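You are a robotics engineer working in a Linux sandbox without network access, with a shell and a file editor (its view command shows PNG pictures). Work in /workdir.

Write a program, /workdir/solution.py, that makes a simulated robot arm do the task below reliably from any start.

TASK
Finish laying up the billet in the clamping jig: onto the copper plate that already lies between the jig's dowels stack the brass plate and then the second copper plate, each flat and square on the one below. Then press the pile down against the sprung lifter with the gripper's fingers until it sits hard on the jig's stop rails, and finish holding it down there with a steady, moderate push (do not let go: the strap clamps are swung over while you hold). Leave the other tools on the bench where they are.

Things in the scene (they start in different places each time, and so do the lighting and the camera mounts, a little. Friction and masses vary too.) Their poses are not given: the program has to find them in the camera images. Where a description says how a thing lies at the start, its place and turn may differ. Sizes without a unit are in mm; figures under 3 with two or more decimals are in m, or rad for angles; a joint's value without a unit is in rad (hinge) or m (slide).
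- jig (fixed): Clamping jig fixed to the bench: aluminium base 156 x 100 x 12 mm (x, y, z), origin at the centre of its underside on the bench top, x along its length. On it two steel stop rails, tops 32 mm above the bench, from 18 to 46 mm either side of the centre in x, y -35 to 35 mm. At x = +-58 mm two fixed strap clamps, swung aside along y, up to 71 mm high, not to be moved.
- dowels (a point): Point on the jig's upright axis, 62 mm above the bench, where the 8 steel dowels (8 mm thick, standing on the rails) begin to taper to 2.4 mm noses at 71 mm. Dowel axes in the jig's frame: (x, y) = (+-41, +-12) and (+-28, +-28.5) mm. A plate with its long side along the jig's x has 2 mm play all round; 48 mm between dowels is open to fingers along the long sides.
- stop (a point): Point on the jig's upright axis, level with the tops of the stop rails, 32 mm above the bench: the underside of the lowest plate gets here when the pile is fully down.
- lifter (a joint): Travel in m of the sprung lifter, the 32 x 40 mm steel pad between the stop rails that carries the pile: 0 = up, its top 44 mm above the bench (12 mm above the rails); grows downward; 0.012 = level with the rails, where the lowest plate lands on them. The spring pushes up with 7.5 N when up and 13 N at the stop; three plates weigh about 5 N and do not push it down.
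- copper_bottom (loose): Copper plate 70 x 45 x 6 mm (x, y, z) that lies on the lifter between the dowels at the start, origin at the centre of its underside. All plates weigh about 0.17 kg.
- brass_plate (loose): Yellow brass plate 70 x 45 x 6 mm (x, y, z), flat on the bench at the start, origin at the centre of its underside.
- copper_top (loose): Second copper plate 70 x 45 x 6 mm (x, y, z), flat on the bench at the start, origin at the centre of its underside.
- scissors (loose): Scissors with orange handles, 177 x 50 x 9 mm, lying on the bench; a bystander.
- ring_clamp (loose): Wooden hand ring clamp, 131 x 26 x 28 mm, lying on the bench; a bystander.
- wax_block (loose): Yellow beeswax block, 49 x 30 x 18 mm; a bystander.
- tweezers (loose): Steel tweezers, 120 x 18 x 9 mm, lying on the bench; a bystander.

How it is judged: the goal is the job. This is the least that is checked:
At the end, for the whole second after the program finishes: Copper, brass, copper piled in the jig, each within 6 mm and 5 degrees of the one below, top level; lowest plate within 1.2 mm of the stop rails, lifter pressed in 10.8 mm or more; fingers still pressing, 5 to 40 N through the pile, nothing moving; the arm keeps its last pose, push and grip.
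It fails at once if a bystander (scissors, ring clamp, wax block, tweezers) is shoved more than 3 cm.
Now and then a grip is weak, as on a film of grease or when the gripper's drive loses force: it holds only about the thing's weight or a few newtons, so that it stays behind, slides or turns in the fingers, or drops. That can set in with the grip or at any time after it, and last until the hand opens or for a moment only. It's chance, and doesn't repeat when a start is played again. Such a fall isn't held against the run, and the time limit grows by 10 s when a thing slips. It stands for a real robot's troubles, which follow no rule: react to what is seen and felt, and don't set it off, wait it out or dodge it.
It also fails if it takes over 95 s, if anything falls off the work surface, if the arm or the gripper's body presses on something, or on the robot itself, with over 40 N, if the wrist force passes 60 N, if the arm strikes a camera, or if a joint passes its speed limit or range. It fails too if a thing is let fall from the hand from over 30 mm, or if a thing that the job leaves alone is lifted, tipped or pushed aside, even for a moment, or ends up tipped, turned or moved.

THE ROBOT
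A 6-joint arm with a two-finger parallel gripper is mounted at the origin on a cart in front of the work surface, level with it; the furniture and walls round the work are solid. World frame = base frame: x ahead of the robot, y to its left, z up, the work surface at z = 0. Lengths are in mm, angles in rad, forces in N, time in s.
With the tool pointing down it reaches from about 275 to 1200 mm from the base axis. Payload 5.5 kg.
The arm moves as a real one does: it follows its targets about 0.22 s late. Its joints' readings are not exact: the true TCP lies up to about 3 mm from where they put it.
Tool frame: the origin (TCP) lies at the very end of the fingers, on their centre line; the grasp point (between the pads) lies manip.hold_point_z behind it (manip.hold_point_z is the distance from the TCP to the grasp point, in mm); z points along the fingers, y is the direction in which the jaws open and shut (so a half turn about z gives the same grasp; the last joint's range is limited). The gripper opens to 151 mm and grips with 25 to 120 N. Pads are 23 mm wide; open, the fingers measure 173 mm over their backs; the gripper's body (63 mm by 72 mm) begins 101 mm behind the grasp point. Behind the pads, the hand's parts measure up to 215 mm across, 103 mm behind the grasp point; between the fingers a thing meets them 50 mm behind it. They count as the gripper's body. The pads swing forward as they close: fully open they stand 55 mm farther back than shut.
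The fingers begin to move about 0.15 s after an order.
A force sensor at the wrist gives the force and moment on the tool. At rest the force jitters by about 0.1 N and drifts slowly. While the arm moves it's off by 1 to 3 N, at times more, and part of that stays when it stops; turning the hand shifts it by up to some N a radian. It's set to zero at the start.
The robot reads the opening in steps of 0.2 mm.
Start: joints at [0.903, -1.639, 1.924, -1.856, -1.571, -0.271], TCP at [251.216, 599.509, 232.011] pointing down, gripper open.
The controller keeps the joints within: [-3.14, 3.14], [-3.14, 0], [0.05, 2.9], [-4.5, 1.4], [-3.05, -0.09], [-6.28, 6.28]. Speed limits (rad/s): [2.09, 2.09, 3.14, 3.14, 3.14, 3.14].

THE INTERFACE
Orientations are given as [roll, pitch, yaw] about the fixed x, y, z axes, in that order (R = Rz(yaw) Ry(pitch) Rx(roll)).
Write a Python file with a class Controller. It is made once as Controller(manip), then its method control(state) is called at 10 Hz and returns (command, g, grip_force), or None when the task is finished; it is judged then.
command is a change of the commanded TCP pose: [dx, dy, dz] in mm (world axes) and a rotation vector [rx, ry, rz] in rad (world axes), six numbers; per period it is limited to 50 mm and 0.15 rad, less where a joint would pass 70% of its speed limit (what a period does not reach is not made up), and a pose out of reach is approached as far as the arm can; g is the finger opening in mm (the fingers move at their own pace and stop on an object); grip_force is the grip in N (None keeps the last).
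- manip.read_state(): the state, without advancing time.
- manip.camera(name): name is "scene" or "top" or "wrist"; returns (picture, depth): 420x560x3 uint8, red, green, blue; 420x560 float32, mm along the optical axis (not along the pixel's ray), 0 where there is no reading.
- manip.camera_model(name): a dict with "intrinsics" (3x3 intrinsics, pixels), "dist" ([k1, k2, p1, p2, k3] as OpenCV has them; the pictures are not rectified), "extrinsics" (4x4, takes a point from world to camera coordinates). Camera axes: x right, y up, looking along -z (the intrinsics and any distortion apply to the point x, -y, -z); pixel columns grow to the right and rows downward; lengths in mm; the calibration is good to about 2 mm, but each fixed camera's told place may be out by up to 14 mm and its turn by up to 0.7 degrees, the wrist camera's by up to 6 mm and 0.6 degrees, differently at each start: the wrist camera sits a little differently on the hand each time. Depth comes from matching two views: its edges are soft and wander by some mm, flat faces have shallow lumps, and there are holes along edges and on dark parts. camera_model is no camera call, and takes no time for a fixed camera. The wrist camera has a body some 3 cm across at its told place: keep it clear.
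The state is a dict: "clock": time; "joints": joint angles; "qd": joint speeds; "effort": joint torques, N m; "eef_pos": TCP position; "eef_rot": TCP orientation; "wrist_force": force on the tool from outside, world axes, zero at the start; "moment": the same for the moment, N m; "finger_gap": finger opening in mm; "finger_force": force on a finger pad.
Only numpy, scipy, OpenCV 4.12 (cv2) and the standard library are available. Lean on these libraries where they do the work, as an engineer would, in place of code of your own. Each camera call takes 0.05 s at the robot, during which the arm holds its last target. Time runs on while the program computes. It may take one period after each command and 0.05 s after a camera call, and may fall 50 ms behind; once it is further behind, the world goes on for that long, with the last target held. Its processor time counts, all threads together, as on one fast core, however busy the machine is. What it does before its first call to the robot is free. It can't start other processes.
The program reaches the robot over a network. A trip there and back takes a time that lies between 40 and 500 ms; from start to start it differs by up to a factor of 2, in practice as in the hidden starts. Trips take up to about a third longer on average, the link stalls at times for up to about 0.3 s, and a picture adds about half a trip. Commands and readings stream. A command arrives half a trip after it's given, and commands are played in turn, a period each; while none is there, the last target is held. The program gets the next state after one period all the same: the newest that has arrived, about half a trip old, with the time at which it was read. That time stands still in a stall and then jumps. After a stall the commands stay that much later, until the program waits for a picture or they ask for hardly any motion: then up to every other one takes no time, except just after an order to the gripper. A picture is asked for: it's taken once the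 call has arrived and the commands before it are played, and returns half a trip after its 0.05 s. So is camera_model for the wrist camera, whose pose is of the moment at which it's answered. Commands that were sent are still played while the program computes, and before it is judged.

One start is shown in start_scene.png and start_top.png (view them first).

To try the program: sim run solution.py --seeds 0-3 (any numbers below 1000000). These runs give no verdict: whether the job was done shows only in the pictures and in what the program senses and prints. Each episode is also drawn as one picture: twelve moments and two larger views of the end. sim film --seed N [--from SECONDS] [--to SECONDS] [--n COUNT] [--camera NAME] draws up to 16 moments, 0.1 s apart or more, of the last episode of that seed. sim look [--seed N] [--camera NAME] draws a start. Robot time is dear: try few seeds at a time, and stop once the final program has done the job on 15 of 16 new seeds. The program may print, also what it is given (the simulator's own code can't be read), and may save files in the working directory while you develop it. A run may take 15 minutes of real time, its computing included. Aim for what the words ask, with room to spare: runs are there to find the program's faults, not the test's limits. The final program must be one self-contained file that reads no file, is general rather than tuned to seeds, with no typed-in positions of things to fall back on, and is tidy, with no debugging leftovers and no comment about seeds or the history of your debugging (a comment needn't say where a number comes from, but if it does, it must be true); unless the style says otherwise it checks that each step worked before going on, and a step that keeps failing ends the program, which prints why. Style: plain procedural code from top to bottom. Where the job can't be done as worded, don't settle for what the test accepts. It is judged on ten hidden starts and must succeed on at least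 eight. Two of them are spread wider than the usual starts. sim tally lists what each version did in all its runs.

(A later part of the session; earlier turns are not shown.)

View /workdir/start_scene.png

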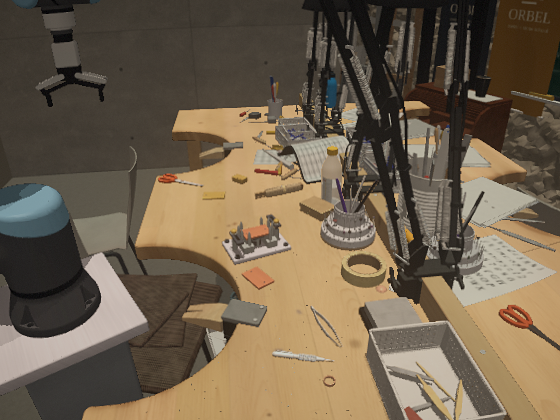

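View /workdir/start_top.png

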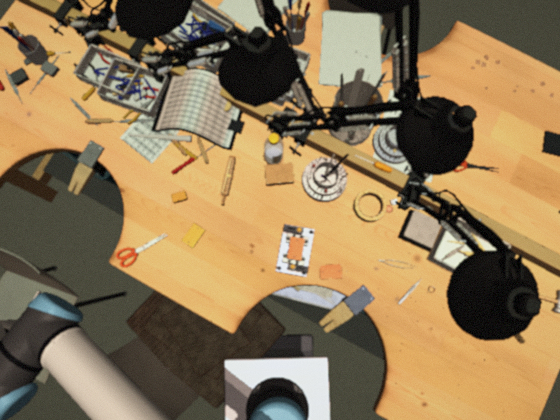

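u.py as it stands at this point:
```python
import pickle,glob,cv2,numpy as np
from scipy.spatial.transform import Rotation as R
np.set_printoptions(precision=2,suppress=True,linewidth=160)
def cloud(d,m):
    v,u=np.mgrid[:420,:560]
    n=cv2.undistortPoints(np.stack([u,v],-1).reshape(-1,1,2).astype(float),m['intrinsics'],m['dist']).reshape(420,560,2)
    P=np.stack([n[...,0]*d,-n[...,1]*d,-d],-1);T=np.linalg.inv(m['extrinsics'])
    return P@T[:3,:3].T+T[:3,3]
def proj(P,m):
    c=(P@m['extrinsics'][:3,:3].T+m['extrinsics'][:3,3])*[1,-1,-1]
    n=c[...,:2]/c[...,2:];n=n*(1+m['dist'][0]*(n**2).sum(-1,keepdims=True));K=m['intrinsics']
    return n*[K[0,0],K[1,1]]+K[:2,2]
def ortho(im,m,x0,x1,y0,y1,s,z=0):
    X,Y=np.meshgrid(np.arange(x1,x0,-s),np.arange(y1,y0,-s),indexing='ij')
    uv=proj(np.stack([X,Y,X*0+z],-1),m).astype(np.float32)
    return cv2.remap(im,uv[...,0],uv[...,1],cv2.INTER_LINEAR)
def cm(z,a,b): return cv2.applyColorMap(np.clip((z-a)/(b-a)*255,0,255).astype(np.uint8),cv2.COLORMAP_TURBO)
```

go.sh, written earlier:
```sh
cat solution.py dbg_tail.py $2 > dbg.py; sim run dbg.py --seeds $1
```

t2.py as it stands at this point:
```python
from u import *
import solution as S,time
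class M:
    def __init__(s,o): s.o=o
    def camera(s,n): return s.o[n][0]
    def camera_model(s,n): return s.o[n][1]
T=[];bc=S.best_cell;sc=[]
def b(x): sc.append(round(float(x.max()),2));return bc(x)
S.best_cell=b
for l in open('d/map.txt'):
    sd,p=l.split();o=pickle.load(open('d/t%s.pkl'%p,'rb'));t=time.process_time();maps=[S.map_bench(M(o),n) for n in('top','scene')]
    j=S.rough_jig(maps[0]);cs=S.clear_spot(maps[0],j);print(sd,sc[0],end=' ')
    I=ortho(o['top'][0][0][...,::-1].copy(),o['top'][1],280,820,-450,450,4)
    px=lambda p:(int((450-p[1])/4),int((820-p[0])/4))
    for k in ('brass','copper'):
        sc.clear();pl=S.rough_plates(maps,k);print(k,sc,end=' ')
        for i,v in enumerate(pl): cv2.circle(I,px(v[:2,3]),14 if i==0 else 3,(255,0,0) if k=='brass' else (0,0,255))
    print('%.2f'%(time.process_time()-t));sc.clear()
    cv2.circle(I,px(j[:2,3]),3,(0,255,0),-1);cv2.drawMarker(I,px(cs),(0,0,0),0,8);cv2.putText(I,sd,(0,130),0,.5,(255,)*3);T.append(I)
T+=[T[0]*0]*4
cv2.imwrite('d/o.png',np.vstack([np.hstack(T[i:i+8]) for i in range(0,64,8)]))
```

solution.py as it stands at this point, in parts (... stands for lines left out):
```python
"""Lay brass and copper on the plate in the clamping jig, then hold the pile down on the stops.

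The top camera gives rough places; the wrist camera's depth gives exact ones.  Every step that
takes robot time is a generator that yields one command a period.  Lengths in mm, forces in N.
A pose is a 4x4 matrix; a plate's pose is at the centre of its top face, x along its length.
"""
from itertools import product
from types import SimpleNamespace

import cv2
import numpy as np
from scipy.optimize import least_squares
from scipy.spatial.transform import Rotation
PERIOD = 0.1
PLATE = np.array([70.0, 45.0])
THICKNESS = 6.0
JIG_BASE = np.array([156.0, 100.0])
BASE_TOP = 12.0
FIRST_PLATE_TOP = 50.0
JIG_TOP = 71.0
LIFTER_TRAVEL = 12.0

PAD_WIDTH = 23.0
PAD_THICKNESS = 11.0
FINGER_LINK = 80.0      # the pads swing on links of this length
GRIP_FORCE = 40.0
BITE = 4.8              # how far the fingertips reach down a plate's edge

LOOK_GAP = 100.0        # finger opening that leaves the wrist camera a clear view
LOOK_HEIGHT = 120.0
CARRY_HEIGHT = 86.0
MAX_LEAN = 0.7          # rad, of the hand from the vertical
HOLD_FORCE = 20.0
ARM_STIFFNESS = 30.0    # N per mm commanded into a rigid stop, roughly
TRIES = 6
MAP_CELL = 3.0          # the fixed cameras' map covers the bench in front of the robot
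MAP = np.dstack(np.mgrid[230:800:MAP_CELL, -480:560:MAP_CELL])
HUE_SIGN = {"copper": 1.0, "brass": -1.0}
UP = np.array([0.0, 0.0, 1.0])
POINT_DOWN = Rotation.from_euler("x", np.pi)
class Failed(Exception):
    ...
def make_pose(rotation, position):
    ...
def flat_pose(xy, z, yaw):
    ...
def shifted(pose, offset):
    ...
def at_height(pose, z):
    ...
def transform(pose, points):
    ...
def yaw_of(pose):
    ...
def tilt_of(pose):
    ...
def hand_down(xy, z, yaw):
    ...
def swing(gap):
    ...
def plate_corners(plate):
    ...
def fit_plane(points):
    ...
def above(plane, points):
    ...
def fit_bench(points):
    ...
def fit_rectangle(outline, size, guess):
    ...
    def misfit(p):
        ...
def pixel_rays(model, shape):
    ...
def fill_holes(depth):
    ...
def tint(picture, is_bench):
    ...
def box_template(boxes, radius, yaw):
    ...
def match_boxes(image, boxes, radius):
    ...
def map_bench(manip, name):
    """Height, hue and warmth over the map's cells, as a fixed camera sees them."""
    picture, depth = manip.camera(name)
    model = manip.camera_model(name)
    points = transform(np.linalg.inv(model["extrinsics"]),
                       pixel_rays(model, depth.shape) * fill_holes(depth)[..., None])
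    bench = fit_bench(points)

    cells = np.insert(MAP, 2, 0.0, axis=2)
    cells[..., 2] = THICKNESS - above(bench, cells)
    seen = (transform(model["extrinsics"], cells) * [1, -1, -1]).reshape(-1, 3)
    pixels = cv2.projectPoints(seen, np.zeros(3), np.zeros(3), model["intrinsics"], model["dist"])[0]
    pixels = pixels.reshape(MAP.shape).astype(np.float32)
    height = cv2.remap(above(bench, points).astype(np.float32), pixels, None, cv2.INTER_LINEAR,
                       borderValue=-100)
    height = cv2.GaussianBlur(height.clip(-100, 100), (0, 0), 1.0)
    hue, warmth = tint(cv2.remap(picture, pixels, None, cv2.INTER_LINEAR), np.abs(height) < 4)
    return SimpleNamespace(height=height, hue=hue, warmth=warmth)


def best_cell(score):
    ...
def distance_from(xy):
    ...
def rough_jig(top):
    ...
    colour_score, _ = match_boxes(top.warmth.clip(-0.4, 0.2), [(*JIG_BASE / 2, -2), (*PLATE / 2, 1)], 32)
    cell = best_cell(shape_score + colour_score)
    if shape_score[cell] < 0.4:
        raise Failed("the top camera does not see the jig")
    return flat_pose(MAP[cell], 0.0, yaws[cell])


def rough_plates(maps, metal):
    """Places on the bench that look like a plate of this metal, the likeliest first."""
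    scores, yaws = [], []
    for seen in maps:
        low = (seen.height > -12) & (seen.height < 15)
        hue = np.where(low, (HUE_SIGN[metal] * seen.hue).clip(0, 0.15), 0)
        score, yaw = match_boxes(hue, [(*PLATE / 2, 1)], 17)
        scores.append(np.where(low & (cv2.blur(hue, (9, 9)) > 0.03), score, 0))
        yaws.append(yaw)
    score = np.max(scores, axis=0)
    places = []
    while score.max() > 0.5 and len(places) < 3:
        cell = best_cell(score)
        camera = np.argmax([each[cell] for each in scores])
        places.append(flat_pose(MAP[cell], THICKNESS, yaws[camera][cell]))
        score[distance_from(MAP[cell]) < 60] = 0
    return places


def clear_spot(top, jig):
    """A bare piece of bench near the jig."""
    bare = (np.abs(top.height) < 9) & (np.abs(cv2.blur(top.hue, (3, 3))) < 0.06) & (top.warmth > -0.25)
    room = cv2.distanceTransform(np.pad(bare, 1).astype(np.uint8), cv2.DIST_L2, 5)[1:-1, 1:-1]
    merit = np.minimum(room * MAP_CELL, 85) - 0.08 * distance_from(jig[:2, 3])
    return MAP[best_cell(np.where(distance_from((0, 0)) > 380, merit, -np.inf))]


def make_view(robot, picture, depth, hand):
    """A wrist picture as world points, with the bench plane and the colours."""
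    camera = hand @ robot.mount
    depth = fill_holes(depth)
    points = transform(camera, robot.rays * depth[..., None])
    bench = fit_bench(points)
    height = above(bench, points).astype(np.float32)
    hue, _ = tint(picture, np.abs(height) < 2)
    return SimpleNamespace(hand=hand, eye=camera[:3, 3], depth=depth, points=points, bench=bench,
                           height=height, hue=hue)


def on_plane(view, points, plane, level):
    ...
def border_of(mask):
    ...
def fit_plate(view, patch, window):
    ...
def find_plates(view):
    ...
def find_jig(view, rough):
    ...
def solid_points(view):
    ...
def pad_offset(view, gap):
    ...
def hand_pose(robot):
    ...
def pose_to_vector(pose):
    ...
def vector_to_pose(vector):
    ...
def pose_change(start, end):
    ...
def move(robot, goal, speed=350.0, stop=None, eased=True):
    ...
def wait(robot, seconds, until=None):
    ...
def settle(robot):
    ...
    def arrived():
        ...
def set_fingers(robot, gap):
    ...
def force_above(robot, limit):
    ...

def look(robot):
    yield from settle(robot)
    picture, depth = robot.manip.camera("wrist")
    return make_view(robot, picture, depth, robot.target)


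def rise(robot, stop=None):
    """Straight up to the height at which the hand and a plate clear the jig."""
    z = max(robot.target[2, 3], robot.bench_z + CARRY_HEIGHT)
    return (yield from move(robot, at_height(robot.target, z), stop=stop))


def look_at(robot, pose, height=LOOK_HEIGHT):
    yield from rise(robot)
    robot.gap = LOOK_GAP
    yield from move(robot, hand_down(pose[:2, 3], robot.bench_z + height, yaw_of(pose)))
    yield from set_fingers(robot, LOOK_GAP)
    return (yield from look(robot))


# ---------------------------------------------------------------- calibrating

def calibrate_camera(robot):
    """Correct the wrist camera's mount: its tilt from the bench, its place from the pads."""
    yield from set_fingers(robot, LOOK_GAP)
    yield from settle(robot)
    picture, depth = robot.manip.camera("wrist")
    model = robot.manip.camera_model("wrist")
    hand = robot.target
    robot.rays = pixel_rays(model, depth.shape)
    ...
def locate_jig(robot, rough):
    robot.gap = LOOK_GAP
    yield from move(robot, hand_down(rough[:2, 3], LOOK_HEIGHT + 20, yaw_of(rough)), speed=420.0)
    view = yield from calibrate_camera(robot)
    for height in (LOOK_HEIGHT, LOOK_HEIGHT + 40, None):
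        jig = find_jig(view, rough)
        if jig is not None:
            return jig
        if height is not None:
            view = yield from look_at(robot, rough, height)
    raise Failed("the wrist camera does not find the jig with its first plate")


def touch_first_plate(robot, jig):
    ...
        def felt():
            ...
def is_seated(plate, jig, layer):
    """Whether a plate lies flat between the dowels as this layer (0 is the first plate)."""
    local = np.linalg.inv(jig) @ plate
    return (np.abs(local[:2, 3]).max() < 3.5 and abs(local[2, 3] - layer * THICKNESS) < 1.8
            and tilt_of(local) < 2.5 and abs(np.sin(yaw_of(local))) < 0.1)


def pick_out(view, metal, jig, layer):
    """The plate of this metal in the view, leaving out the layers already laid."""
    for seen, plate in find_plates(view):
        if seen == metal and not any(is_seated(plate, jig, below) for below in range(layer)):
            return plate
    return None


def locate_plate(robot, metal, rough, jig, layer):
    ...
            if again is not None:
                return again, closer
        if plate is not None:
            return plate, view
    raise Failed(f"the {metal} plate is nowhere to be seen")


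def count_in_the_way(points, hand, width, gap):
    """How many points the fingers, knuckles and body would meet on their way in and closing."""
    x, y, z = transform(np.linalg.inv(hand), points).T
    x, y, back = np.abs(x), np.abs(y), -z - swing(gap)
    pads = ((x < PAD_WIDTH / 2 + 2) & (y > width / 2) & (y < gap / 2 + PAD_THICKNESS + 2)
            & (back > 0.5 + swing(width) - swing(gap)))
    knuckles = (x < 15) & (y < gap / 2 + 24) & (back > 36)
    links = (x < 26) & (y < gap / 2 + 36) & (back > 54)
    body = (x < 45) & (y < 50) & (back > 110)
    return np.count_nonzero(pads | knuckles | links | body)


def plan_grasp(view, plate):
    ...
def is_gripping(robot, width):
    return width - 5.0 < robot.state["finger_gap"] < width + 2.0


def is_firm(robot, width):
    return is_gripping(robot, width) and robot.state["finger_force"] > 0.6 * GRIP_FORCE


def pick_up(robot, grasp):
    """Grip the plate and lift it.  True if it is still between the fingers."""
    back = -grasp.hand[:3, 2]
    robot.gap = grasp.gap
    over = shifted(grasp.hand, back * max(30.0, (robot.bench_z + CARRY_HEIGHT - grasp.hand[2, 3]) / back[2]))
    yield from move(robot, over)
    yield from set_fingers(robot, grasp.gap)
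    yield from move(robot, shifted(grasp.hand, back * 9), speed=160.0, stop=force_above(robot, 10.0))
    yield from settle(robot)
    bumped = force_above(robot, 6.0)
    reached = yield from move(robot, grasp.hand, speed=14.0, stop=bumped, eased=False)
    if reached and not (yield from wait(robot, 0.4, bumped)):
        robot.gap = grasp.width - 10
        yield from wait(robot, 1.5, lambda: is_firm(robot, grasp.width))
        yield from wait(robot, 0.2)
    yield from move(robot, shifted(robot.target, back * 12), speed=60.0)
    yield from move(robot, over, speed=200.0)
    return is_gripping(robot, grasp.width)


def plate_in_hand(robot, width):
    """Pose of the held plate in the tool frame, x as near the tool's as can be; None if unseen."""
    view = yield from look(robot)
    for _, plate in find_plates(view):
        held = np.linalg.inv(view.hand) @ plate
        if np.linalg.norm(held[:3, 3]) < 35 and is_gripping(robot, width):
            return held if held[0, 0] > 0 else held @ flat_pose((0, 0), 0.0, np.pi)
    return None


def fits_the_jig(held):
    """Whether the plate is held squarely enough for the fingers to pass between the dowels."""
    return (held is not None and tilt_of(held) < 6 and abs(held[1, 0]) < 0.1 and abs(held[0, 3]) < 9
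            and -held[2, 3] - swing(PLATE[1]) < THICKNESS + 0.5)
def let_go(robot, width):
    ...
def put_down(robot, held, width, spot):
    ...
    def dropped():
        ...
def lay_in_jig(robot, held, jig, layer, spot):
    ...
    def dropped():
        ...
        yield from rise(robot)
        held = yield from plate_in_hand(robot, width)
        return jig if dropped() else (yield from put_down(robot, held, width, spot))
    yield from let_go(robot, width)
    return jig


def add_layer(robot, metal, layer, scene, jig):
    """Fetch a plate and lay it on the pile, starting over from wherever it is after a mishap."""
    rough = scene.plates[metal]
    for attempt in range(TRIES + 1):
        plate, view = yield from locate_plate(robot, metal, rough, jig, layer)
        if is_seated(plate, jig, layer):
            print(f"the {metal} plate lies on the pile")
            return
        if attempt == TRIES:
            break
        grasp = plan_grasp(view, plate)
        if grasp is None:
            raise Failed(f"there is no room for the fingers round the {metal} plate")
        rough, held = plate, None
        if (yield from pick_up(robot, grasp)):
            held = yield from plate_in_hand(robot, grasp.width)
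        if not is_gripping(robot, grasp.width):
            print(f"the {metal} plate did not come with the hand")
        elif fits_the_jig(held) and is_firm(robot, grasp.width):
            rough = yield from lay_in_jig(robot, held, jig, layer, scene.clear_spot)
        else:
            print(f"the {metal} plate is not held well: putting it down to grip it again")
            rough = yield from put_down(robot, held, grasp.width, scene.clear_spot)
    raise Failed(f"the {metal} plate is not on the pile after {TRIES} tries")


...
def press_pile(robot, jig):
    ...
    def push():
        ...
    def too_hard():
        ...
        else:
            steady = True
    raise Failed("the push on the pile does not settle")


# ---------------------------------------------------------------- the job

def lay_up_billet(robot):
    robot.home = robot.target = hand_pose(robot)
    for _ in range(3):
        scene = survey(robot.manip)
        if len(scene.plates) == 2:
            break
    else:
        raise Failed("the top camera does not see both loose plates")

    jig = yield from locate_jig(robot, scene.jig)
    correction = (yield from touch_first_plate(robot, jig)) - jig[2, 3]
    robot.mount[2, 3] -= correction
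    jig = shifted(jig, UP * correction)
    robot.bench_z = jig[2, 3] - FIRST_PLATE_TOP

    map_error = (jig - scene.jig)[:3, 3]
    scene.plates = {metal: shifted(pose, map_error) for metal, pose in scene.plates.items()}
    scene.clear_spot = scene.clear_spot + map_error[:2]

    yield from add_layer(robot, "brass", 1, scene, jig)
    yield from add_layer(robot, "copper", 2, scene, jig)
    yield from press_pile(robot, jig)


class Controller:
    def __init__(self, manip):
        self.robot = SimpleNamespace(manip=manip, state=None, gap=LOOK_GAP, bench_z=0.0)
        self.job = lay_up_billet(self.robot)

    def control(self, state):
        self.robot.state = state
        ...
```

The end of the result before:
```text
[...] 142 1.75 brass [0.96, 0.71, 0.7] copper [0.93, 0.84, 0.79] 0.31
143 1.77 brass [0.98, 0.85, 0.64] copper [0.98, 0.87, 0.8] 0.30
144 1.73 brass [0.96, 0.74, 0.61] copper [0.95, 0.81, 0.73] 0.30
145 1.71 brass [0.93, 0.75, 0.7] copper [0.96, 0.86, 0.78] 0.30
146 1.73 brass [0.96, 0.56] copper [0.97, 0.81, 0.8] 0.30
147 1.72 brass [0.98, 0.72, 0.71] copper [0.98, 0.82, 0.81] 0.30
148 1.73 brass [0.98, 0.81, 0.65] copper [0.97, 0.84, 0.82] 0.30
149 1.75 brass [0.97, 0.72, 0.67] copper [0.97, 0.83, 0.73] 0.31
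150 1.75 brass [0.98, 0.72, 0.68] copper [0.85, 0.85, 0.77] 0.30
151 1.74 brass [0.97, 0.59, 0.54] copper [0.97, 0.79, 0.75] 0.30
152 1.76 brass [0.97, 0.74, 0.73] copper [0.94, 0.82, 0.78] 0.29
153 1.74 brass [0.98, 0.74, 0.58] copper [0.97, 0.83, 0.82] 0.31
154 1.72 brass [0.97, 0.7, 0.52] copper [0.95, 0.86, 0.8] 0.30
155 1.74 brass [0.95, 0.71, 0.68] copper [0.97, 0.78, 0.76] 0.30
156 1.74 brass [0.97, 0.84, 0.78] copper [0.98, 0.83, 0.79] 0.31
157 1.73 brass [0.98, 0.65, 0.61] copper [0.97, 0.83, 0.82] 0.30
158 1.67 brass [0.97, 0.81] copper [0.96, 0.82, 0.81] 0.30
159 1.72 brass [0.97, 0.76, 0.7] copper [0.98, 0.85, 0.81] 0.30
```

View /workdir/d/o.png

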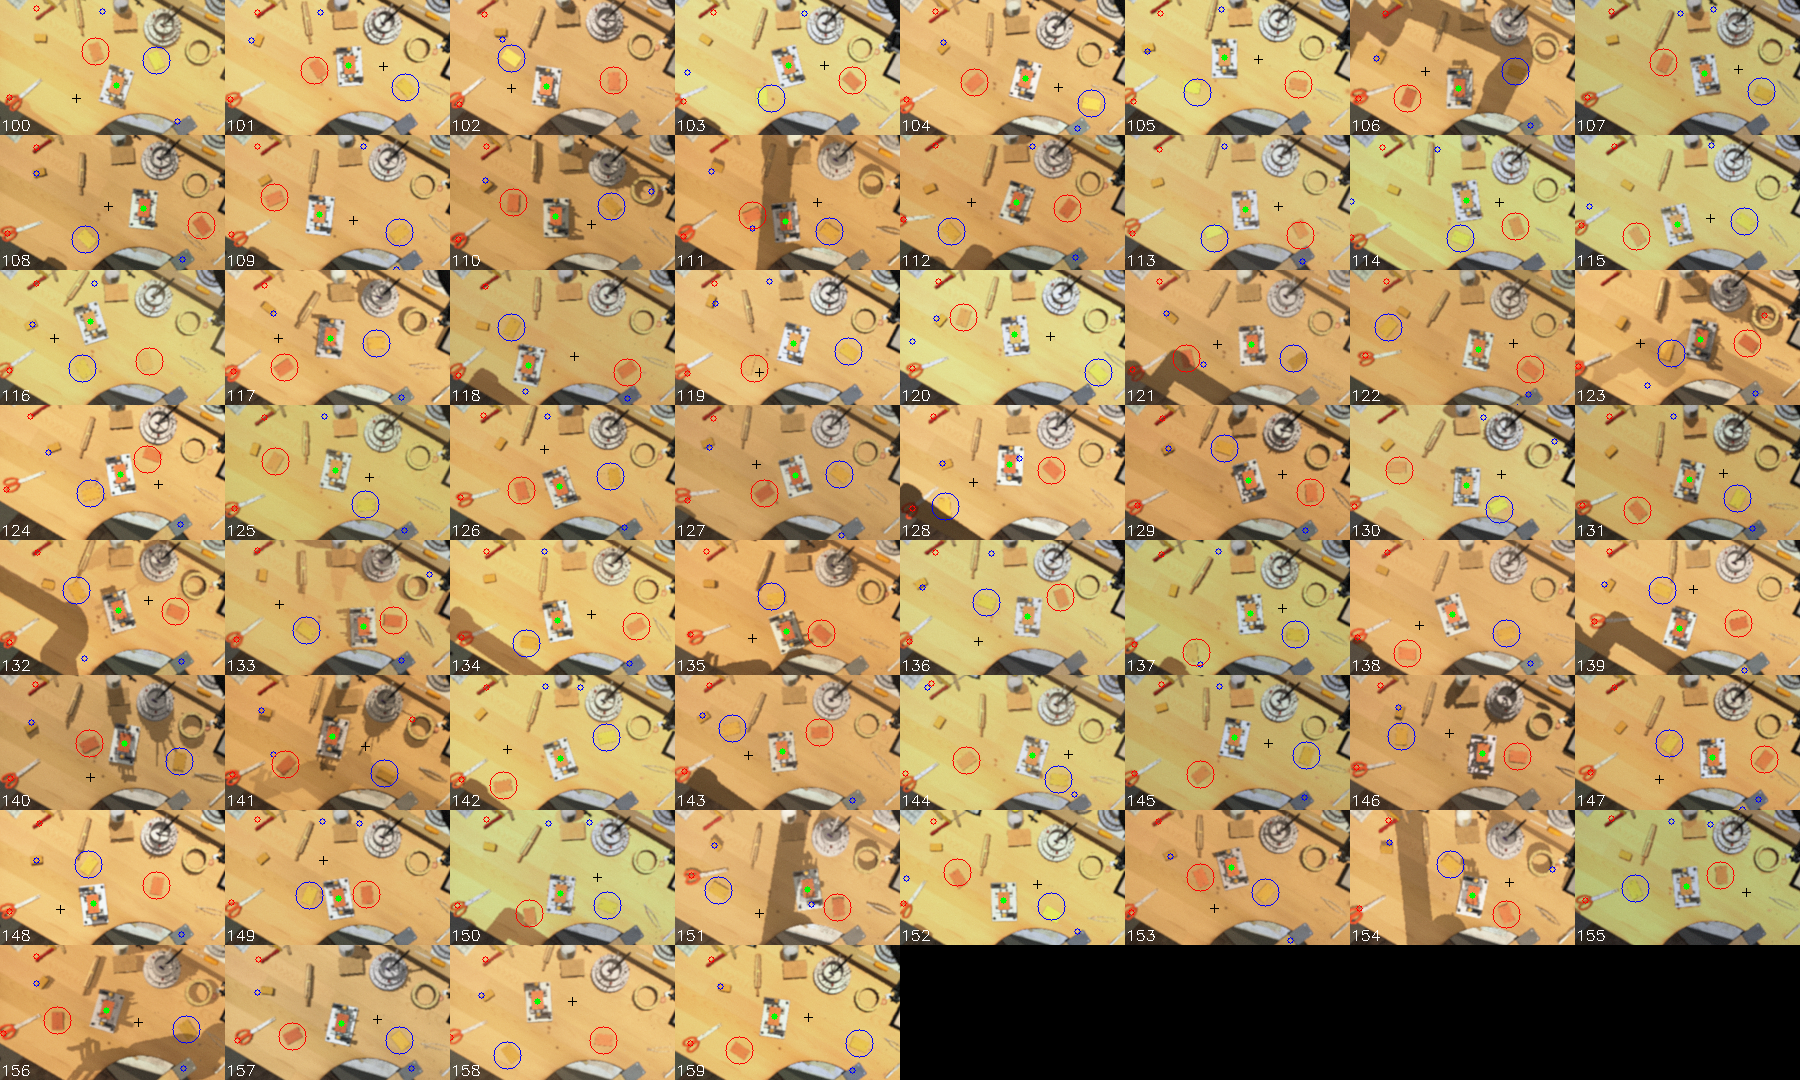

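```bash
cd /workdir; cat > v7.py <<'E'
from u import *
import solution as S
PP=[]
for l in list(open('d/map.txt'))[:30]:
    o=pickle.load(open('d/t%s.pkl'%l.split()[1],'rb'))
    for n in('top','scene'):
        (im,d),m=o[n];dd=S.fill_holes(d);P=cloud(dd,m);sp=cv2.morphologyEx(dd,cv2.MORPH_GRADIENT,np.ones((5,5)))
        P=P[(sp<25)&(d>0)];PP.append(P[(P[:,2]>60)&(P[:,0]>200)&(P[:,0]<800)&(P[:,1]<100)&(P[:,1]>-550)])
P=np.vstack(PP);np.save('d/tall.npy',P)
def pl(P,a,b,c,ra,rb,rc):
    I=np.zeros((800,650,3),np.uint8);u=(P[:,a]-ra).astype(int);v=(rb-P[:,b]).astype(int);k=(u>=0)&(u<650)&(v>=0)&(v<800)
    I[v[k],u[k]]=cm(P[k,c][:,None],*rc)[:,0]
    for t in range(-600,900,50):
        cv2.line(I,(t-ra,0),(t-ra,800),(60,)*3);cv2.line(I,(0,rb-t),(650,rb-t),(60,)*3);cv2.putText(I,str(t),(t-ra,790),0,.35,(255,)*3);cv2.putText(I,str(t),(0,rb-t),0,.4,(255,)*3)
    return I
Q=P[P[:,2]<640];Q=Q[np.argsort(-Q[:,2])]
cv2.imwrite('d/o.png',np.hstack([pl(Q,0,1,2,200,150,(60,640)),pl(P[P[:,1]<-240],0,2,1,200,800,(-500,-240)),pl(P[P[:,1]>-240],0,2,1,200,800,(-240,100))]))
E
python3 v7.py
```

View /workdir/d/o.png

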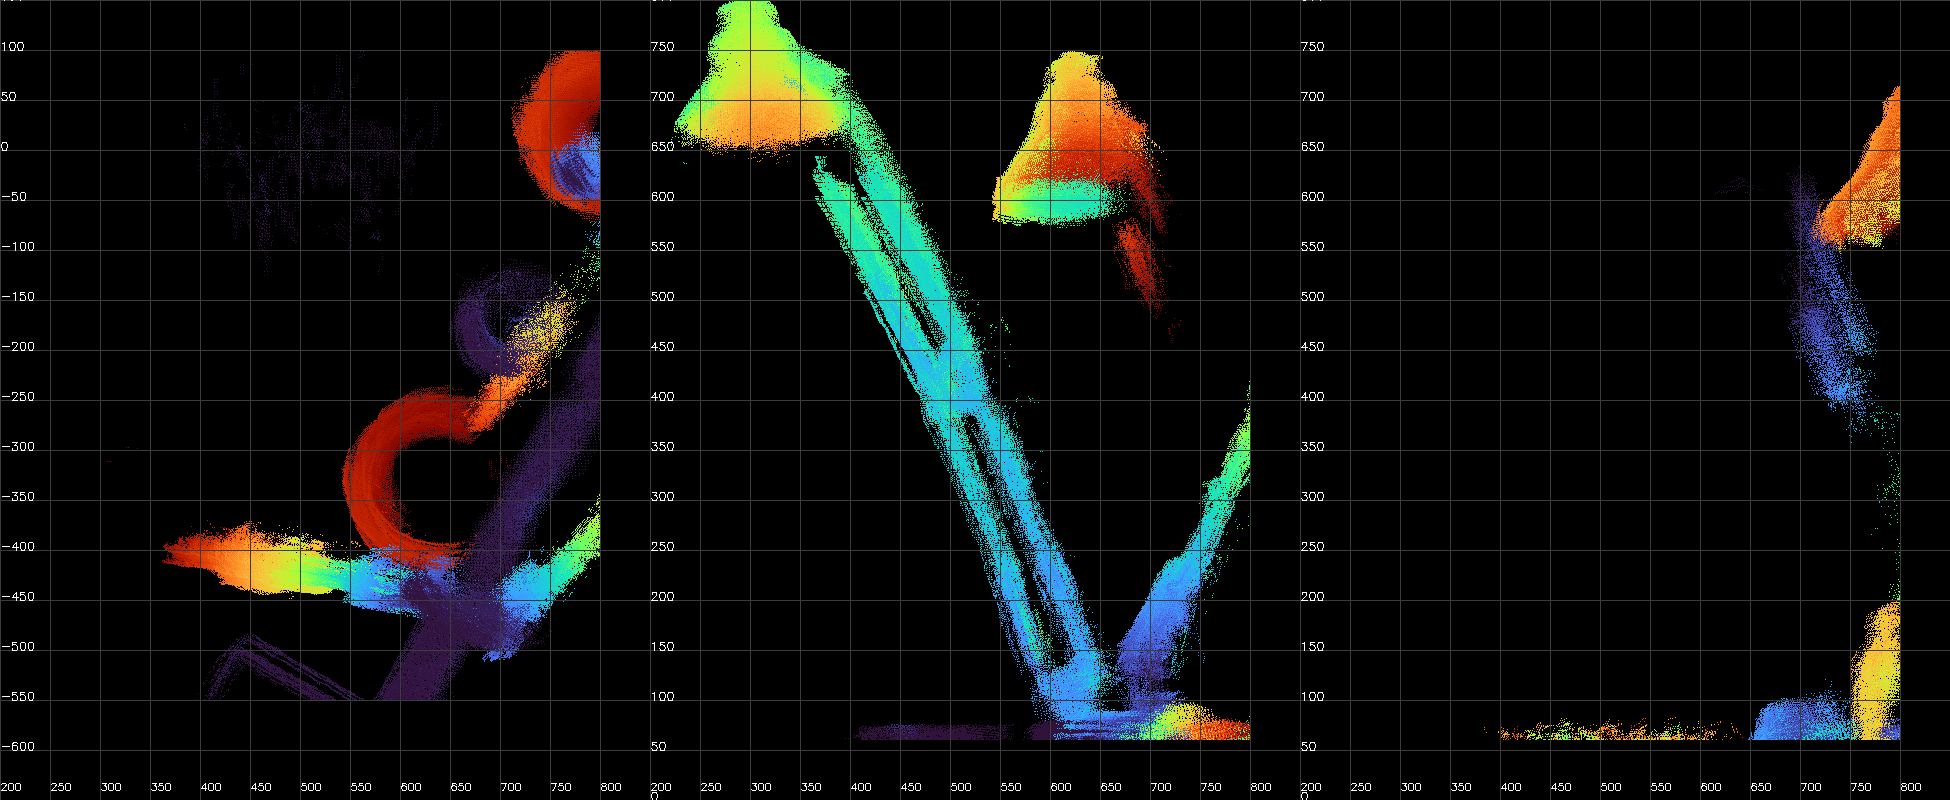

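```bash
cd /workdir; python3 - <<'E'
s=open('solution.py').read()
def rep(a,b):
    global s
    assert s.count(a)==1,a
    s=s.replace(a,b)
def between(a,b,new):
    global s
    i=s.index(a);j=s.index(b,i);s=s[:i]+new+s[j:]
rep('''    """Height, hue and warmth over the map's cells, as a fixed camera sees them."""
    picture, depth = manip.camera(name)
    model = manip.camera_model(name)
    points = transform(np.linalg.inv(model["extrinsics"]),
                       pixel_rays(model, depth.shape) * fill_holes(depth)[..., None])
    bench = fit_bench(points)
''','''    """Height, hue and warmth over the map's cells, and tall things, as a fixed camera sees them."""
    picture, depth = manip.camera(name)
    model = manip.camera_model(name)
    depth = fill_holes(depth)
    points = transform(np.linalg.inv(model["extrinsics"]), pixel_rays(model, depth.shape) * depth[..., None])
    bench = fit_bench(points)
    solid = points[cv2.morphologyEx(depth, cv2.MORPH_GRADIENT, np.ones((5, 5))) < 25]
    tall = solid[(above(bench, solid) > 110) & (np.linalg.norm(solid[:, :2], axis=1) < 1000)]
''')
rep("hue=hue, warmth=warmth)","hue=hue, warmth=warmth, tall=tall)")
rep("def rough_plates(maps, metal):","def rough_plates(maps, metal, jig):")
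rep('''the likeliest first."""''','''the likeliest and nearest first."""''')
rep("        low = (seen.height > -12) & (seen.height < 15)\n","        low = (seen.height > -12) & (seen.height < 15) & (seen.warmth > -0.25)\n")
rep("    score = np.max(scores, axis=0)\n","    score = np.max(scores, axis=0) - distance_from(jig[:2, 3]) / 3000\n")
rep("def clear_spot(top, jig):","def clear_spot(top, jig, plates):")
rep("    room = cv2.dist","    for plate in plates:\n        bare &= distance_from(plate[:2, 3]) > PLATE[0] / 2\n    room = cv2.dist")
rep('''def make_view(''','''def without_own_arm(points, hand):
    """Drop the points near the line from the robot's base to its hand."""
    reach = hand[:2, 3]
    along = (points[:, :2] @ reach / (reach @ reach)).clip(0, 1)
    return points[np.linalg.norm(points[:, :2] - along[:, None] * reach, axis=1) > 270]


def make_view(''')
rep('''def look_at(''','''def step_aside(robot, hand):
    """A raised hand pose, shifted as far as it takes to keep the wrist off lamps and tall things."""
    over_hand = robot.tall[:, 2] - hand[2, 3]
    tall = robot.tall[(over_hand > 60) & (over_hand < WRIST_TOP), :2]
    for _ in range(12):
        offsets = hand[:2, 3] - tall
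        near = offsets[np.linalg.norm(offsets, axis=1) < WRIST_ROOM]
        if len(near) < 5:
            return hand
        away = near.mean(axis=0)
        hand = shifted(hand, np.append(8 * away / np.linalg.norm(away), 0.0))
    return None


def look_at(''')
between("def look_at(","# ---------------------------------------------------------------- calibrating",'''def look_at(robot, pose, height=LOOK_HEIGHT):
    """A wrist view from above the pose, or None if the hand has no room there."""
    hand = step_aside(robot, hand_down(pose[:2, 3], robot.bench_z + height, yaw_of(pose)))
    if hand is None:
        return None
    yield from rise(robot)
    robot.gap = LOOK_GAP
    yield from move(robot, hand)
    yield from set_fingers(robot, LOOK_GAP)
    return (yield from look(robot))


''')
rep('''def rise(robot, stop=None):
    """Straight up to the height at which the hand and a plate clear the jig."""
    z = max(robot.target[2, 3], robot.bench_z + CARRY_HEIGHT)
    return (yield from move(robot, at_height(robot.target, z), stop=stop))
''','''def rise(robot):
    """Straight up to the height at which the hand and a plate clear the jig."""
    yield from move(robot, at_height(robot.target, max(robot.target[2, 3], robot.bench_z + CARRY_HEIGHT)))
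''')
rep("GRIP_FORCE = 40.0\n","WRIST_TOP = 465.0       # the wrist stands this high over the TCP ...\nWRIST_ROOM = 80.0       # ... and needs this radius, with the fixed cameras' error\nGRIP_FORCE = 40.0\n")
between("    for height in (LOOK_HEIGHT, LOOK_HEIGHT + 40, None):",'    raise Failed("the wrist camera does not find the jig','''    jig = find_jig(view, rough)
    for height in (LOOK_HEIGHT - 10, LOOK_HEIGHT + 40):
        if jig is None and (view := (yield from look_at(robot, rough, height))) is not None:
            jig = find_jig(view, rough)
    if jig is None:
    ''')
rep('''with its first plate")
''','''with its first plate")
    return jig
''')
between("def pick_out(","def count_in_the_way",'''def look_for(robot, metal, place, height, jig, layer):
    """The plate of this metal near a place, and the view of it; layers already laid do not count."""
    view = yield from look_at(robot, place, height)
    for seen, plate in find_plates(view) if view is not None else []:
        if seen == metal and not any(is_seated(plate, jig, below) for below in range(layer)):
            return plate, view
    return None


def places_to_look(robot, metal, rough, jig):
    """Where the plate should be, then more widely, and at last where the fixed cameras see it."""


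''')
between("def places_to_look(","def count_in_the_way",'''def search(robot, metal, places, jig, layer):
    """Try the (place, height) pairs in turn; a plate seen off to the side gets a closer look."""
    for place, height in places:
        found = yield from look_for(robot, metal, place, height, jig, layer)
        if found and np.linalg.norm(found[0][:2, 3] - place[:2, 3]) > 45:
            return (yield from look_for(robot, metal, found[0], LOOK_HEIGHT, jig, layer)) or found
        if found:
            return found
    return None


def locate_plate(robot, metal, rough, jig, layer):
    """Look where the plate should be, then more widely, then where the fixed cameras see it."""
    turned = rough @ flat_pose((0, 0), 0.0, np.pi / 2)
    places = [(rough, LOOK_HEIGHT), (turned, LOOK_HEIGHT + 40), (jig, LOOK_HEIGHT + 40)]
    found = yield from search(robot, metal, places, jig, layer)
    if not found:
        yield from move(robot, robot.home)
        yield from settle(robot)
        maps = [map_bench(robot.manip, name) for name in ("top", "scene")]
        places = [(place, LOOK_HEIGHT) for place in rough_plates(maps, metal, jig)]
        found = yield from search(robot, metal, places, jig, layer)
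    if not found:
        raise Failed(f"the {metal} plate is nowhere to be seen")
    return found


''')
between("def pick_up(","def plate_in_hand",'''def pick_up(robot, grasp):
    """Grip the plate and lift it to the carrying height."""
    back = -grasp.hand[:3, 2]
    near = shifted(grasp.hand, back * 30)
    over = shifted(near, back * max(0.0, robot.bench_z + CARRY_HEIGHT - near[2, 3]) / back[2])
    aside = step_aside(robot, over)
    if aside is None:
        raise Failed("there is no room for the wrist above the plate")
    way_in = [over] if aside is over else [aside, near]

    robot.gap = grasp.gap
    for pose in way_in:
        yield from move(robot, pose)
    yield from set_fingers(robot, grasp.gap)
    if (yield from move(robot, shifted(grasp.hand, back * 7), speed=160.0, stop=force_above(robot, 10.0))):
        yield from settle(robot)
        bumped = force_above(robot, 6.0)
        yield from move(robot, grasp.hand, speed=12.0, stop=bumped, eased=False)
        if not (yield from wait(robot, 0.4, bumped)):
            robot.gap = grasp.width - 10
            yield from wait(robot, 1.5, lambda: is_firm(robot, grasp.width))
            yield from wait(robot, 0.1)

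    yield from move(robot, shifted(robot.target, back * 12), speed=60.0)
    for pose in reversed(way_in):
        yield from move(robot, pose, speed=200.0)


''')
rep("def add_layer(robot, metal, layer, scene, jig):","def add_layer(robot, metal, rough, jig, layer, spot):")
rep("    rough = scene.plates[metal]\n","")
rep("""        rough, held = plate, None
        if (yield from pick_up(robot, grasp)):
            held = yield from plate_in_hand(robot, grasp.width)
        if not is_gripping(robot, grasp.width):
""","""        yield from pick_up(robot, grasp)
        held = yield from plate_in_hand(robot, grasp.width)
        if not is_gripping(robot, grasp.width):
            rough = plate
""")
rep("""None if unseen.\"\"\"
""","""None if unseen.\"\"\"
    if not is_gripping(robot, width):
        return None
""")
s=s.replace("scene.clear_spot)","spot)")
between("def lay_up_billet(","class Controller",'''def lay_up_billet(robot):
    robot.home = robot.target = hand_pose(robot)
    maps = [map_bench(robot.manip, name) for name in ("top", "scene")]
    robot.tall = without_own_arm(np.vstack([seen.tall for seen in maps]), robot.home)
    jig_on_map = rough_jig(maps[0])
    rough = {}
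    for metal in ("brass", "copper"):
        places = rough_plates(maps, metal, jig_on_map)
        if not places:
            raise Failed(f"the fixed cameras do not see the loose {metal} plate")
        rough[metal] = places[0]
    spot = clear_spot(maps[0], jig_on_map, rough.values())

    jig = yield from locate_jig(robot, jig_on_map)
    spot = spot + (jig - jig_on_map)[:2, 3]
    correction = (yield from touch_first_plate(robot, jig)) - jig[2, 3]
    robot.mount[2, 3] -= correction
    jig = shifted(jig, UP * correction)
    robot.bench_z = jig[2, 3] - FIRST_PLATE_TOP

    yield from add_layer(robot, "brass", rough["brass"], jig, 1, spot)
    yield from add_layer(robot, "copper", rough["copper"], jig, 2, spot)
    yield from press_pile(robot, jig)


''')
rep("The top camera gives rough places","The fixed cameras give rough places")
open('solution.py','w').write(s)
t=open('t2.py').read().replace("cs=S.clear_spot(maps[0],j)","cs=S.clear_spot(maps[0],j,[]);rb=S.SimpleNamespace(tall=S.without_own_arm(np.vstack([m.tall for m in maps]),S.flat_pose((251,600),232,0)))").replace("S.rough_plates(maps,k);print(k,sc,end=' ')","S.rough_plates(maps,k,j);h=[S.hand_down(pl[0][:2,3],z,0) for z in (86,120)];print(k,sc,pl[0][:2,3],[None if S.step_aside(rb,x) is None else (S.step_aside(rb,x)-x)[:2,3].round().tolist() for x in h if S.step_aside(rb,x) is not x],end=' ')")
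open('t2.py','w').write(t)
E
python3 t2.py
cat >> dbg_tail.py <<'E'
_fp=find_plates
def find_plates(view):
    r=_fp(view); return r
E
sh go.sh 108,113,119,124
```

```text
100 1.73 brass [0.9, 0.59, 0.57] [ 596. -159.] [] copper [0.89, 0.67, 0.67] [614.  69.] [] 0.64
101 1.71 brass [0.89, 0.67, 0.66] [ 470. -270.] [] copper [0.87, 0.73, 0.65] [539.  93.] [] 0.57
102 1.73 brass [0.9] [587. 204.] [] copper [0.87, 0.75, 0.65] [ 497. -204.] [] 0.51
103 1.71 brass [0.92, 0.6] [425.  66.] [] copper [0.88, 0.74, 0.68] [ 497. -258.] [] 0.57
104 1.72 brass [0.87, 0.55] [ 407. -315.] [[-3.0, 7.0], [-2.0, 8.0]] copper [0.88, 0.69, 0.68] [491. 153.] [] 0.58
105 1.72 brass [0.9, 0.62, 0.55] [449. 162.] [] copper [0.86, 0.72, 0.68] [ 482. -243.] [] 0.58
106 1.73 brass [0.89, 0.57, 0.51] [ 533. -210.] [] copper [0.9, 0.69, 0.67] [428. 219.] [] 0.62
107 1.74 brass [0.86, 0.61, 0.58] [ 455. -297.] [] copper [0.83, 0.68, 0.65] [569.  93.] [] 0.58
108 1.73 brass [0.88, 0.73, 0.71] [401. 108.] [] copper [0.9, 0.69, 0.66] [ 458. -354.] [[5.0, 48.0], [7.0, 48.0]] 0.51
109 1.74 brass [0.87, 0.66, 0.6] [ 431. -246.] [] copper [0.9, 0.73, 0.69] [569. 252.] [] 0.43
110 1.74 brass [0.89, 0.52] [ 536. -195.] [] copper [0.89, 0.7, 0.66] [551. 198.] [] 0.59
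111 1.77 brass [0.92, 0.51] [ 434. -168.] [] copper [0.89, 0.68, 0.63] [500. 141.] [] 0.52
112 1.74 brass [0.86, 0.65, 0.62] [437. 225.] [] copper [0.91, 0.66, 0.63] [ 527. -219.] [] 0.56
113 1.74 brass [0.91, 0.61, 0.57] [407.  93.] [] copper [0.88, 0.67, 0.67] [ 419. -252.] [] 0.62
114 1.72 brass [0.93, 0.69, 0.61] [407.   9.] [] copper [0.89, 0.7, 0.65] [ 455. -213.] [] 0.58
115 1.74 brass [0.88, 0.59, 0.57] [ 476. -228.] [] copper [0.92, 0.69, 0.69] [416. 204.] [] 0.54
116 1.7 brass [0.91, 0.72, 0.68] [425. 120.] [] copper [0.85, 0.76, 0.71] [ 455. -147.] [] 0.45
117 1.74 brass [0.91] [ 527. -156.] [] copper [0.89, 0.74, 0.71] [431. 213.] [] 0.49
118 1.73 brass [0.9, 0.71, 0.6] [587. 204.] [] copper [0.82, 0.78, 0.69] [ 410. -261.] [] 0.55
119 1.76 brass [0.9, 0.62, 0.58] [ 494. -243.] [] copper [0.88, 0.7, 0.68] [425. 132.] [] 0.56
120 1.73 brass [0.85, 0.65] [ 410. -342.] [[-8.0, 23.0], [-4.0, 24.0]] copper [0.86, 0.72, 0.67] [632. 198.] [] 0.49
121 1.72 brass [0.9, 0.53] [ 467. -225.] [] copper [0.85, 0.67, 0.65] [467. 204.] [] 0.45
122 1.75 brass [0.85, 0.7, 0.56] [590. 297.] [] copper [0.9, 0.66, 0.64] [ 422. -270.] [] 0.47
123 1.72 brass [0.91] [488.  66.] [] copper [0.89, 0.7, 0.69] [ 527. -240.] [] 0.47
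124 1.72 brass [0.91, 0.6, 0.51] [467.  87.] [] copper [0.91, 0.66, 0.66] [ 602. -141.] [] 0.51
125 1.74 brass [0.92, 0.61, 0.56] [ 422. -111.] [] copper [0.86, 0.7, 0.67] [590. 240.] [] 0.56
126 1.76 brass [0.9, 0.63, 0.62] [ 536. -192.] [] copper [0.91, 0.67, 0.63] [479. 165.] [] 0.47
127 1.77 brass [0.92, 0.7, 0.57] [ 542. -207.] [] copper [0.92, 0.65, 0.62] [467.  93.] [] 0.47
128 1.71 brass [0.86, 0.67] [416. 270.] [] copper [0.91, 0.71, 0.71] [ 560. -156.] [] 0.50
129 1.76 brass [0.92, 0.61, 0.61] [647.  54.] [[-8.0, 2.0]] copper [0.89, 0.7, 0.69] [ 470. -291.] [] 0.44
130 1.71 brass [0.93, 0.6, 0.55] [ 404. -147.] [] copper [0.86, 0.74, 0.66] [557. 252.] [] 0.52
131 1.75 brass [0.91, 0.64, 0.62] [ 446. -201.] [] copper [0.89, 0.72, 0.61] [398. 201.] [] 0.44
132 1.76 brass [0.89, 0.68, 0.63] [617. 144.] [] copper [0.89, 0.67, 0.67] [ 533. -252.] [] 0.42
133 1.72 brass [0.89, 0.59, 0.57] [458. 123.] [] copper [0.91, 0.71, 0.63] [ 497. -222.] [] 0.52
134 1.7 brass [0.9, 0.63, 0.6] [407. 144.] [] copper [0.88, 0.67, 0.66] [ 476. -294.] [] 0.42
135 1.73 brass [0.94] [587.  48.] [] copper [0.9, 0.68, 0.64] [ 452. -117.] [] 0.47
136 1.76 brass [0.93, 0.72, 0.7] [572. 105.] [] copper [0.93, 0.73, 0.72] [ 590. -192.] [] 0.47
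137 1.73 brass [0.9, 0.62, 0.61] [ 443. -231.] [] copper [0.83, 0.71, 0.65] [371. 162.] [] 0.41
138 1.75 brass [0.9] [ 446. -174.] [] copper [0.88, 0.71, 0.69] [365. 222.] [] 0.47
139 1.74 brass [0.93, 0.69, 0.67] [620. 102.] [] copper [0.89, 0.66, 0.65] [ 488. -204.] [] 0.41
140 1.74 brass [0.88, 0.58] [ 476. -267.] [] copper [0.89, 0.68, 0.6] [545.  93.] [] 0.41
141 1.72 brass [0.87, 0.71] [ 431. -186.] [] copper [0.9, 0.7, 0.68] [461. 207.] [] 0.41
142 1.75 brass [0.89, 0.61, 0.6] [ 572. -177.] [] copper [0.85, 0.7, 0.66] [377. 237.] [] 0.47
143 1.77 brass [0.9, 0.52] [608. 219.] [] copper [0.92, 0.73, 0.67] [ 590. -126.] [] 0.43
144 1.73 brass [0.92, 0.6, 0.51] [ 434. -177.] [] copper [0.86, 0.67, 0.65] [479. 186.] [] 0.45
145 1.71 brass [0.83, 0.63, 0.6] [ 497. -276.] [] copper [0.89, 0.72, 0.7] [422. 150.] [] 0.46
146 1.73 brass [0.85] [575. 243.] [] copper [0.92, 0.66, 0.65] [ 494. -219.] [] 0.50
147 1.72 brass [0.92, 0.63, 0.61] [548.  72.] [] copper [0.91, 0.66, 0.65] [ 482. -306.] [] 0.42
148 1.73 brass [0.93, 0.56, 0.53] [602.  96.] [] copper [0.88, 0.73, 0.69] [ 518. -177.] [] 0.42
149 1.75 brass [0.93, 0.61, 0.6] [479. 114.] [] copper [0.93, 0.69, 0.57] [ 482. -117.] [] 0.45
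150 1.75 brass [0.92, 0.63, 0.58] [ 437. -180.] [] copper [0.8, 0.72, 0.71] [407. 132.] [] 0.48
151 1.74 brass [0.85] [497. 276.] [] copper [0.92, 0.63, 0.6] [ 431. -201.] [] 0.42
152 1.76 brass [0.91, 0.61, 0.6] [ 434. -156.] [] copper [0.87, 0.68, 0.68] [572. 219.] [] 0.54
153 1.74 brass [0.93, 0.56] [ 491. -111.] [] copper [0.93, 0.71, 0.67] [551. 147.] [] 0.44
154 1.72 brass [0.92, 0.57] [602.  48.] [] copper [0.9, 0.71, 0.65] [ 407. -171.] [] 0.47
155 1.74 brass [0.88, 0.62, 0.59] [506. 207.] [] copper [0.92, 0.67, 0.65] [ 560. -132.] [] 0.48
156 1.74 brass [0.86, 0.74, 0.55] [ 482. -297.] [] copper [0.91, 0.71, 0.65] [518. 222.] [] 0.48
157 1.73 brass [0.9, 0.53] [ 434. -219.] [] copper [0.9, 0.69, 0.68] [455. 180.] [] 0.42
158 1.67 brass [0.89, 0.74] [380. 219.] [] copper [0.86, 0.73, 0.68] [ 440. -162.] [] 0.46
159 1.72 brass [0.85, 0.62, 0.6] [ 425. -288.] [] copper [0.92, 0.74, 0.7] [398. 192.] [] 0.49
seed 108: stopped at 28.43 s: the arm or the gripper's body pressed on something with over 40 N (gripper body/arm wrist3 on lamp_right_c10) (28.43 s, 0.46 s of it while the program computed)
  peaks (forces smoothed over 0.04 s; joint_speed as a share of its limit): {'wrist_N': 39.59, 'joint_speed': 0.61}
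  printed:
      4.3 locate_jig [ 526.48 -109.38   47.24] yaw -6.6 tilt 0.0 mount [ 101.27  -14.19 -223.73] | Fxy 2.0 Fz 1.3
      8.4 touch_first_plate 2.11 | Fxy 0.9 Fz 0.6
     10.9 locate_plate brass [408.16 115.95   6.1 ] yaw 43.6 tilt 0.1 h 5.98 | Fxy 2.3 Fz 0.1
     15.9 pick_up None w 45 gap 57 now 42.4 ff 41 | Fxy 1.4 Fz 8.3
     16.7 plate_in_hand [-0.2   0.01 -6.92] yaw 0.6 tilt 0.2 | Fxy 1.0 Fz 1.3
     18.9 plate_in_hand [-0.12  0.05 -6.89] yaw 0.3 tilt 0.2 | Fxy 0.9 Fz 0.0
     23.1 lay_in_jig  | Fxy 1.9 Fz 3.8
     24.7 locate_plate brass [ 526.51 -109.26   55.31] yaw -6.7 tilt 0.3 h 55.87 INJIG [0.02 0.13 5.96] yaw -0.1 tilt 0.3 | Fxy 1.0 Fz 0.9
    the brass plate lies on the pile
seed 113: ran (33.08 s, 0.56 s of it while the program computed)
  peaks (forces smoothed over 0.04 s; joint_speed as a share of its limit): {'wrist_N': 13.72, 'joint_speed': 0.59}
  printed:
      4.4 locate_jig [509.92 -34.16  49.21] yaw 4.1 tilt 0.0 mount [  91.86  -13.58 -223.73] | Fxy 2.3 Fz 0.9
      9.1 touch_first_plate 0.29 | Fxy 0.7 Fz 0.6
     11.7 locate_plate brass [426.02  91.67   5.98] yaw -69.5 tilt 0.2 h 5.98 | Fxy 2.3 Fz 0.0
     16.8 pick_up None w 45 gap 57 now 42.4 ff 41 | Fxy 13.8 Fz 36.6
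     17.7 plate_in_hand [-0.79  0.54 -7.21] yaw 0.9 tilt 0.6 | Fxy 1.0 Fz 0.7
     20.3 plate_in_hand [-0.77  0.8  -7.2 ] yaw 0.6 tilt 0.4 | Fxy 1.2 Fz 0.3
     24.6 lay_in_jig  | Fxy 1.5 Fz 5.9
     26.2 locate_plate brass [509.7  -34.09  55.69] yaw 4.7 tilt 0.2 h 56.07 INJIG [-0.21  0.08  6.2 ] yaw 0.6 tilt 0.2 | Fxy 0.7 Fz 1.1
    the brass plate lies on the pile
     31.3 locate_plate copper [ 324.37 -266.43   11.09] yaw -54.9 tilt 0.2 h 11.00 | Fxy 1.6 Fz 0.7
    stopped: there is no room for the fingers round the copper plate
    d/r2381.pkl
seed 119: ran (59.27 s, 0.47 s of it while the program computed)
  peaks (forces smoothed over 0.04 s; joint_speed as a share of its limit): {'wrist_N': 17.62, 'joint_speed': 0.6}
  printed:
      3.9 locate_jig [527.68 -36.59  52.98] yaw -15.0 tilt 0.0 mount [ 101.75  -15.95 -223.73] | Fxy 1.8 Fz 1.0
      9.2 touch_first_plate -3.68 | Fxy 1.0 Fz 1.1
     11.8 locate_plate brass [ 497.76 -256.8     5.08] yaw 55.2 tilt 0.3 h 5.89 | Fxy 2.6 Fz 0.2
     16.8 pick_up None w 45 gap 57 now 42.4 ff 41 | Fxy 1.5 Fz 8.2
     17.7 plate_in_hand [-0.08 -0.11 -7.02] yaw 1.2 tilt 0.6 | Fxy 1.4 Fz 1.0
     20.0 plate_in_hand [-0.12 -0.23 -7.03] yaw 0.8 tilt 0.6 | Fxy 1.7 Fz 1.2
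     24.3 lay_in_jig  | Fxy 1.7 Fz 4.1
     25.9 locate_plate brass [527.88 -36.39  55.34] yaw -14.7 tilt 0.1 h 55.96 INJIG [0.14 0.24 6.04] yaw 0.3 tilt 0.1 | Fxy 0.9 Fz 1.0
    the brass plate lies on the pile
     28.0 locate_plate copper [440.32 147.09   5.7 ] yaw -14.7 tilt 0.2 h 5.91 | Fxy 2.1 Fz 1.6
     32.9 pick_up None w 45 gap 57 now 34.9 ff 0 | Fxy 1.6 Fz 9.0
     32.9 plate_in_hand None | Fxy 0.0 Fz 0.0
    the copper plate did not come with the hand
     34.2 locate_plate copper [440.21 146.92   5.65] yaw -14.4 tilt 0.2 h 5.90 | Fxy 1.1 Fz 0.6
     39.2 pick_up None w 45 gap 57 now 42.4 ff 41 | Fxy 1.6 Fz 8.9
     40.0 plate_in_hand [-0.51 -0.29 -6.99] yaw 1.4 tilt 0.1 | Fxy 0.6 Fz 0.1
     42.1 plate_in_hand [-0.53  0.03 -6.97] yaw 0.8 tilt 0.0 | Fxy 1.5 Fz 0.6
     46.0 lay_in_jig  | Fxy 2.0 Fz 3.7
     47.6 locate_plate copper [527.19 -36.3   61.29] yaw -14.9 tilt 0.1 h 61.91 INJIG [-0.55  0.15 11.98] yaw 0.1 tilt 0.1 | Fxy 0.7 Fz 1.0
    the copper plate lies on the pile
    holding the pile on the stop rails with 16.9 N
     57.9 press_pile dz -0.23 F [-4.34  1.67 17.15] | Fxy 4.4 Fz 17.4
    d/r2385.pkl
seed 124: ran (89.51 s, 0.4 s of it while the program computed)
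  peaks (forces smoothed over 0.04 s; joint_speed as a share of its limit): {'wrist_N': 14.09, 'joint_speed': 0.6}
  printed:
      4.1 locate_jig [520.7  -26.3   49.19] yaw 9.6 tilt 0.0 mount [ 101.05  -15.32 -223.74] | Fxy 2.4 Fz 1.0
      8.5 touch_first_plate 0.09 | Fxy 0.9 Fz 0.8
     14.0 locate_plate brass [444.87  90.67   5.77] yaw -74.5 tilt 0.2 h 5.98 | Fxy 2.1 Fz 0.2
     20.0 pick_up None w 45 gap 57 now 42.4 ff 41 | Fxy 1.4 Fz 8.3
     20.8 plate_in_hand None | Fxy 1.0 Fz 0.6
    the brass plate is not held well: putting it down to grip it again
     29.3 put_down [ 460.56 -176.17    5.75] yaw -74.5 tilt 0.0 | Fxy 1.9 Fz 1.8
     31.2 locate_plate brass [ 460.09 -176.63    5.5 ] yaw -74.1 tilt 0.4 h 5.95 | Fxy 1.1 Fz 1.2
     36.0 pick_up None w 45 gap 57 now 42.4 ff 41 | Fxy 1.6 Fz 9.1
     36.8 plate_in_hand None | Fxy 0.4 Fz 0.6
    the brass plate is not held well: putting it down to grip it again
     44.1 put_down [ 460.57 -176.18    5.38] yaw -74.1 tilt 0.0 | Fxy 0.7 Fz 2.1
     45.9 locate_plate brass [ 460.96 -176.24    5.53] yaw -74.1 tilt 0.2 h 5.94 | Fxy 1.3 Fz 1.0
     50.9 pick_up None w 45 gap 57 now 42.4 ff 41 | Fxy 13.3 Fz 33.1
     51.7 plate_in_hand None | Fxy 0.8 Fz 0.7
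    the brass plate is not held well: putting it down to grip it again
     59.0 put_down [ 460.57 -176.19    5.94] yaw -74.1 tilt 0.0 | Fxy 0.8 Fz 1.7
     60.7 locate_plate brass [ 460.71 -176.26    5.56] yaw -74.0 tilt 0.4 h 5.97 | Fxy 1.0 Fz 1.3
     65.8 pick_up None w 45 gap 57 now 34.9 ff 0 | Fxy 1.5 Fz 8.6
     65.8 plate_in_hand None | Fxy 0.0 Fz 0.0
    the brass plate did not come with the hand
     67.2 locate_plate brass [ 460.6  -175.97    5.58] yaw -73.0 tilt 0.3 h 6.00 | Fxy 1.3 Fz 0.6
     72.2 pick_up None w 45 gap 57 now 34.9 ff 0 | Fxy 1.3 Fz 9.1
     72.2 plate_in_hand None | Fxy 0.0 Fz 0.0
    the brass plate did not come with the hand
     73.4 locate_plate brass [ 460.67 -176.16    5.6 ] yaw -72.3 tilt 0.6 h 5.97 | Fxy 1.2 Fz 0.3
     78.3 pick_up None w 45 gap 57 now 42.4 ff 41 | Fxy 3.9 Fz 22.5
     79.1 plate_in_hand None | Fxy 0.7 Fz 1.1
    the brass plate is not held well: putting it down to grip it again
     86.3 put_down [ 460.57 -176.18    5.79] yaw -72.3 tilt 0.0 | Fxy 0.9 Fz 2.0
     88.0 locate_plate brass [ 460.81 -176.37    5.68] yaw -72.8 tilt 0.5 h 6.04 | Fxy 1.8 Fz 1.1
    stopped: the brass plate is not on the pile after 6 tries
    d/r2387.pkl
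seed 108 drawn, picture: /workdir/pics/film_121_108.png
seed 113 drawn, picture: /workdir/pics/film_121_113.png
seed 119 drawn, picture: /workdir/pics/film_121_119.png
seed 124 drawn, picture: /workdir/pics/film_121_124.png
4 run
```

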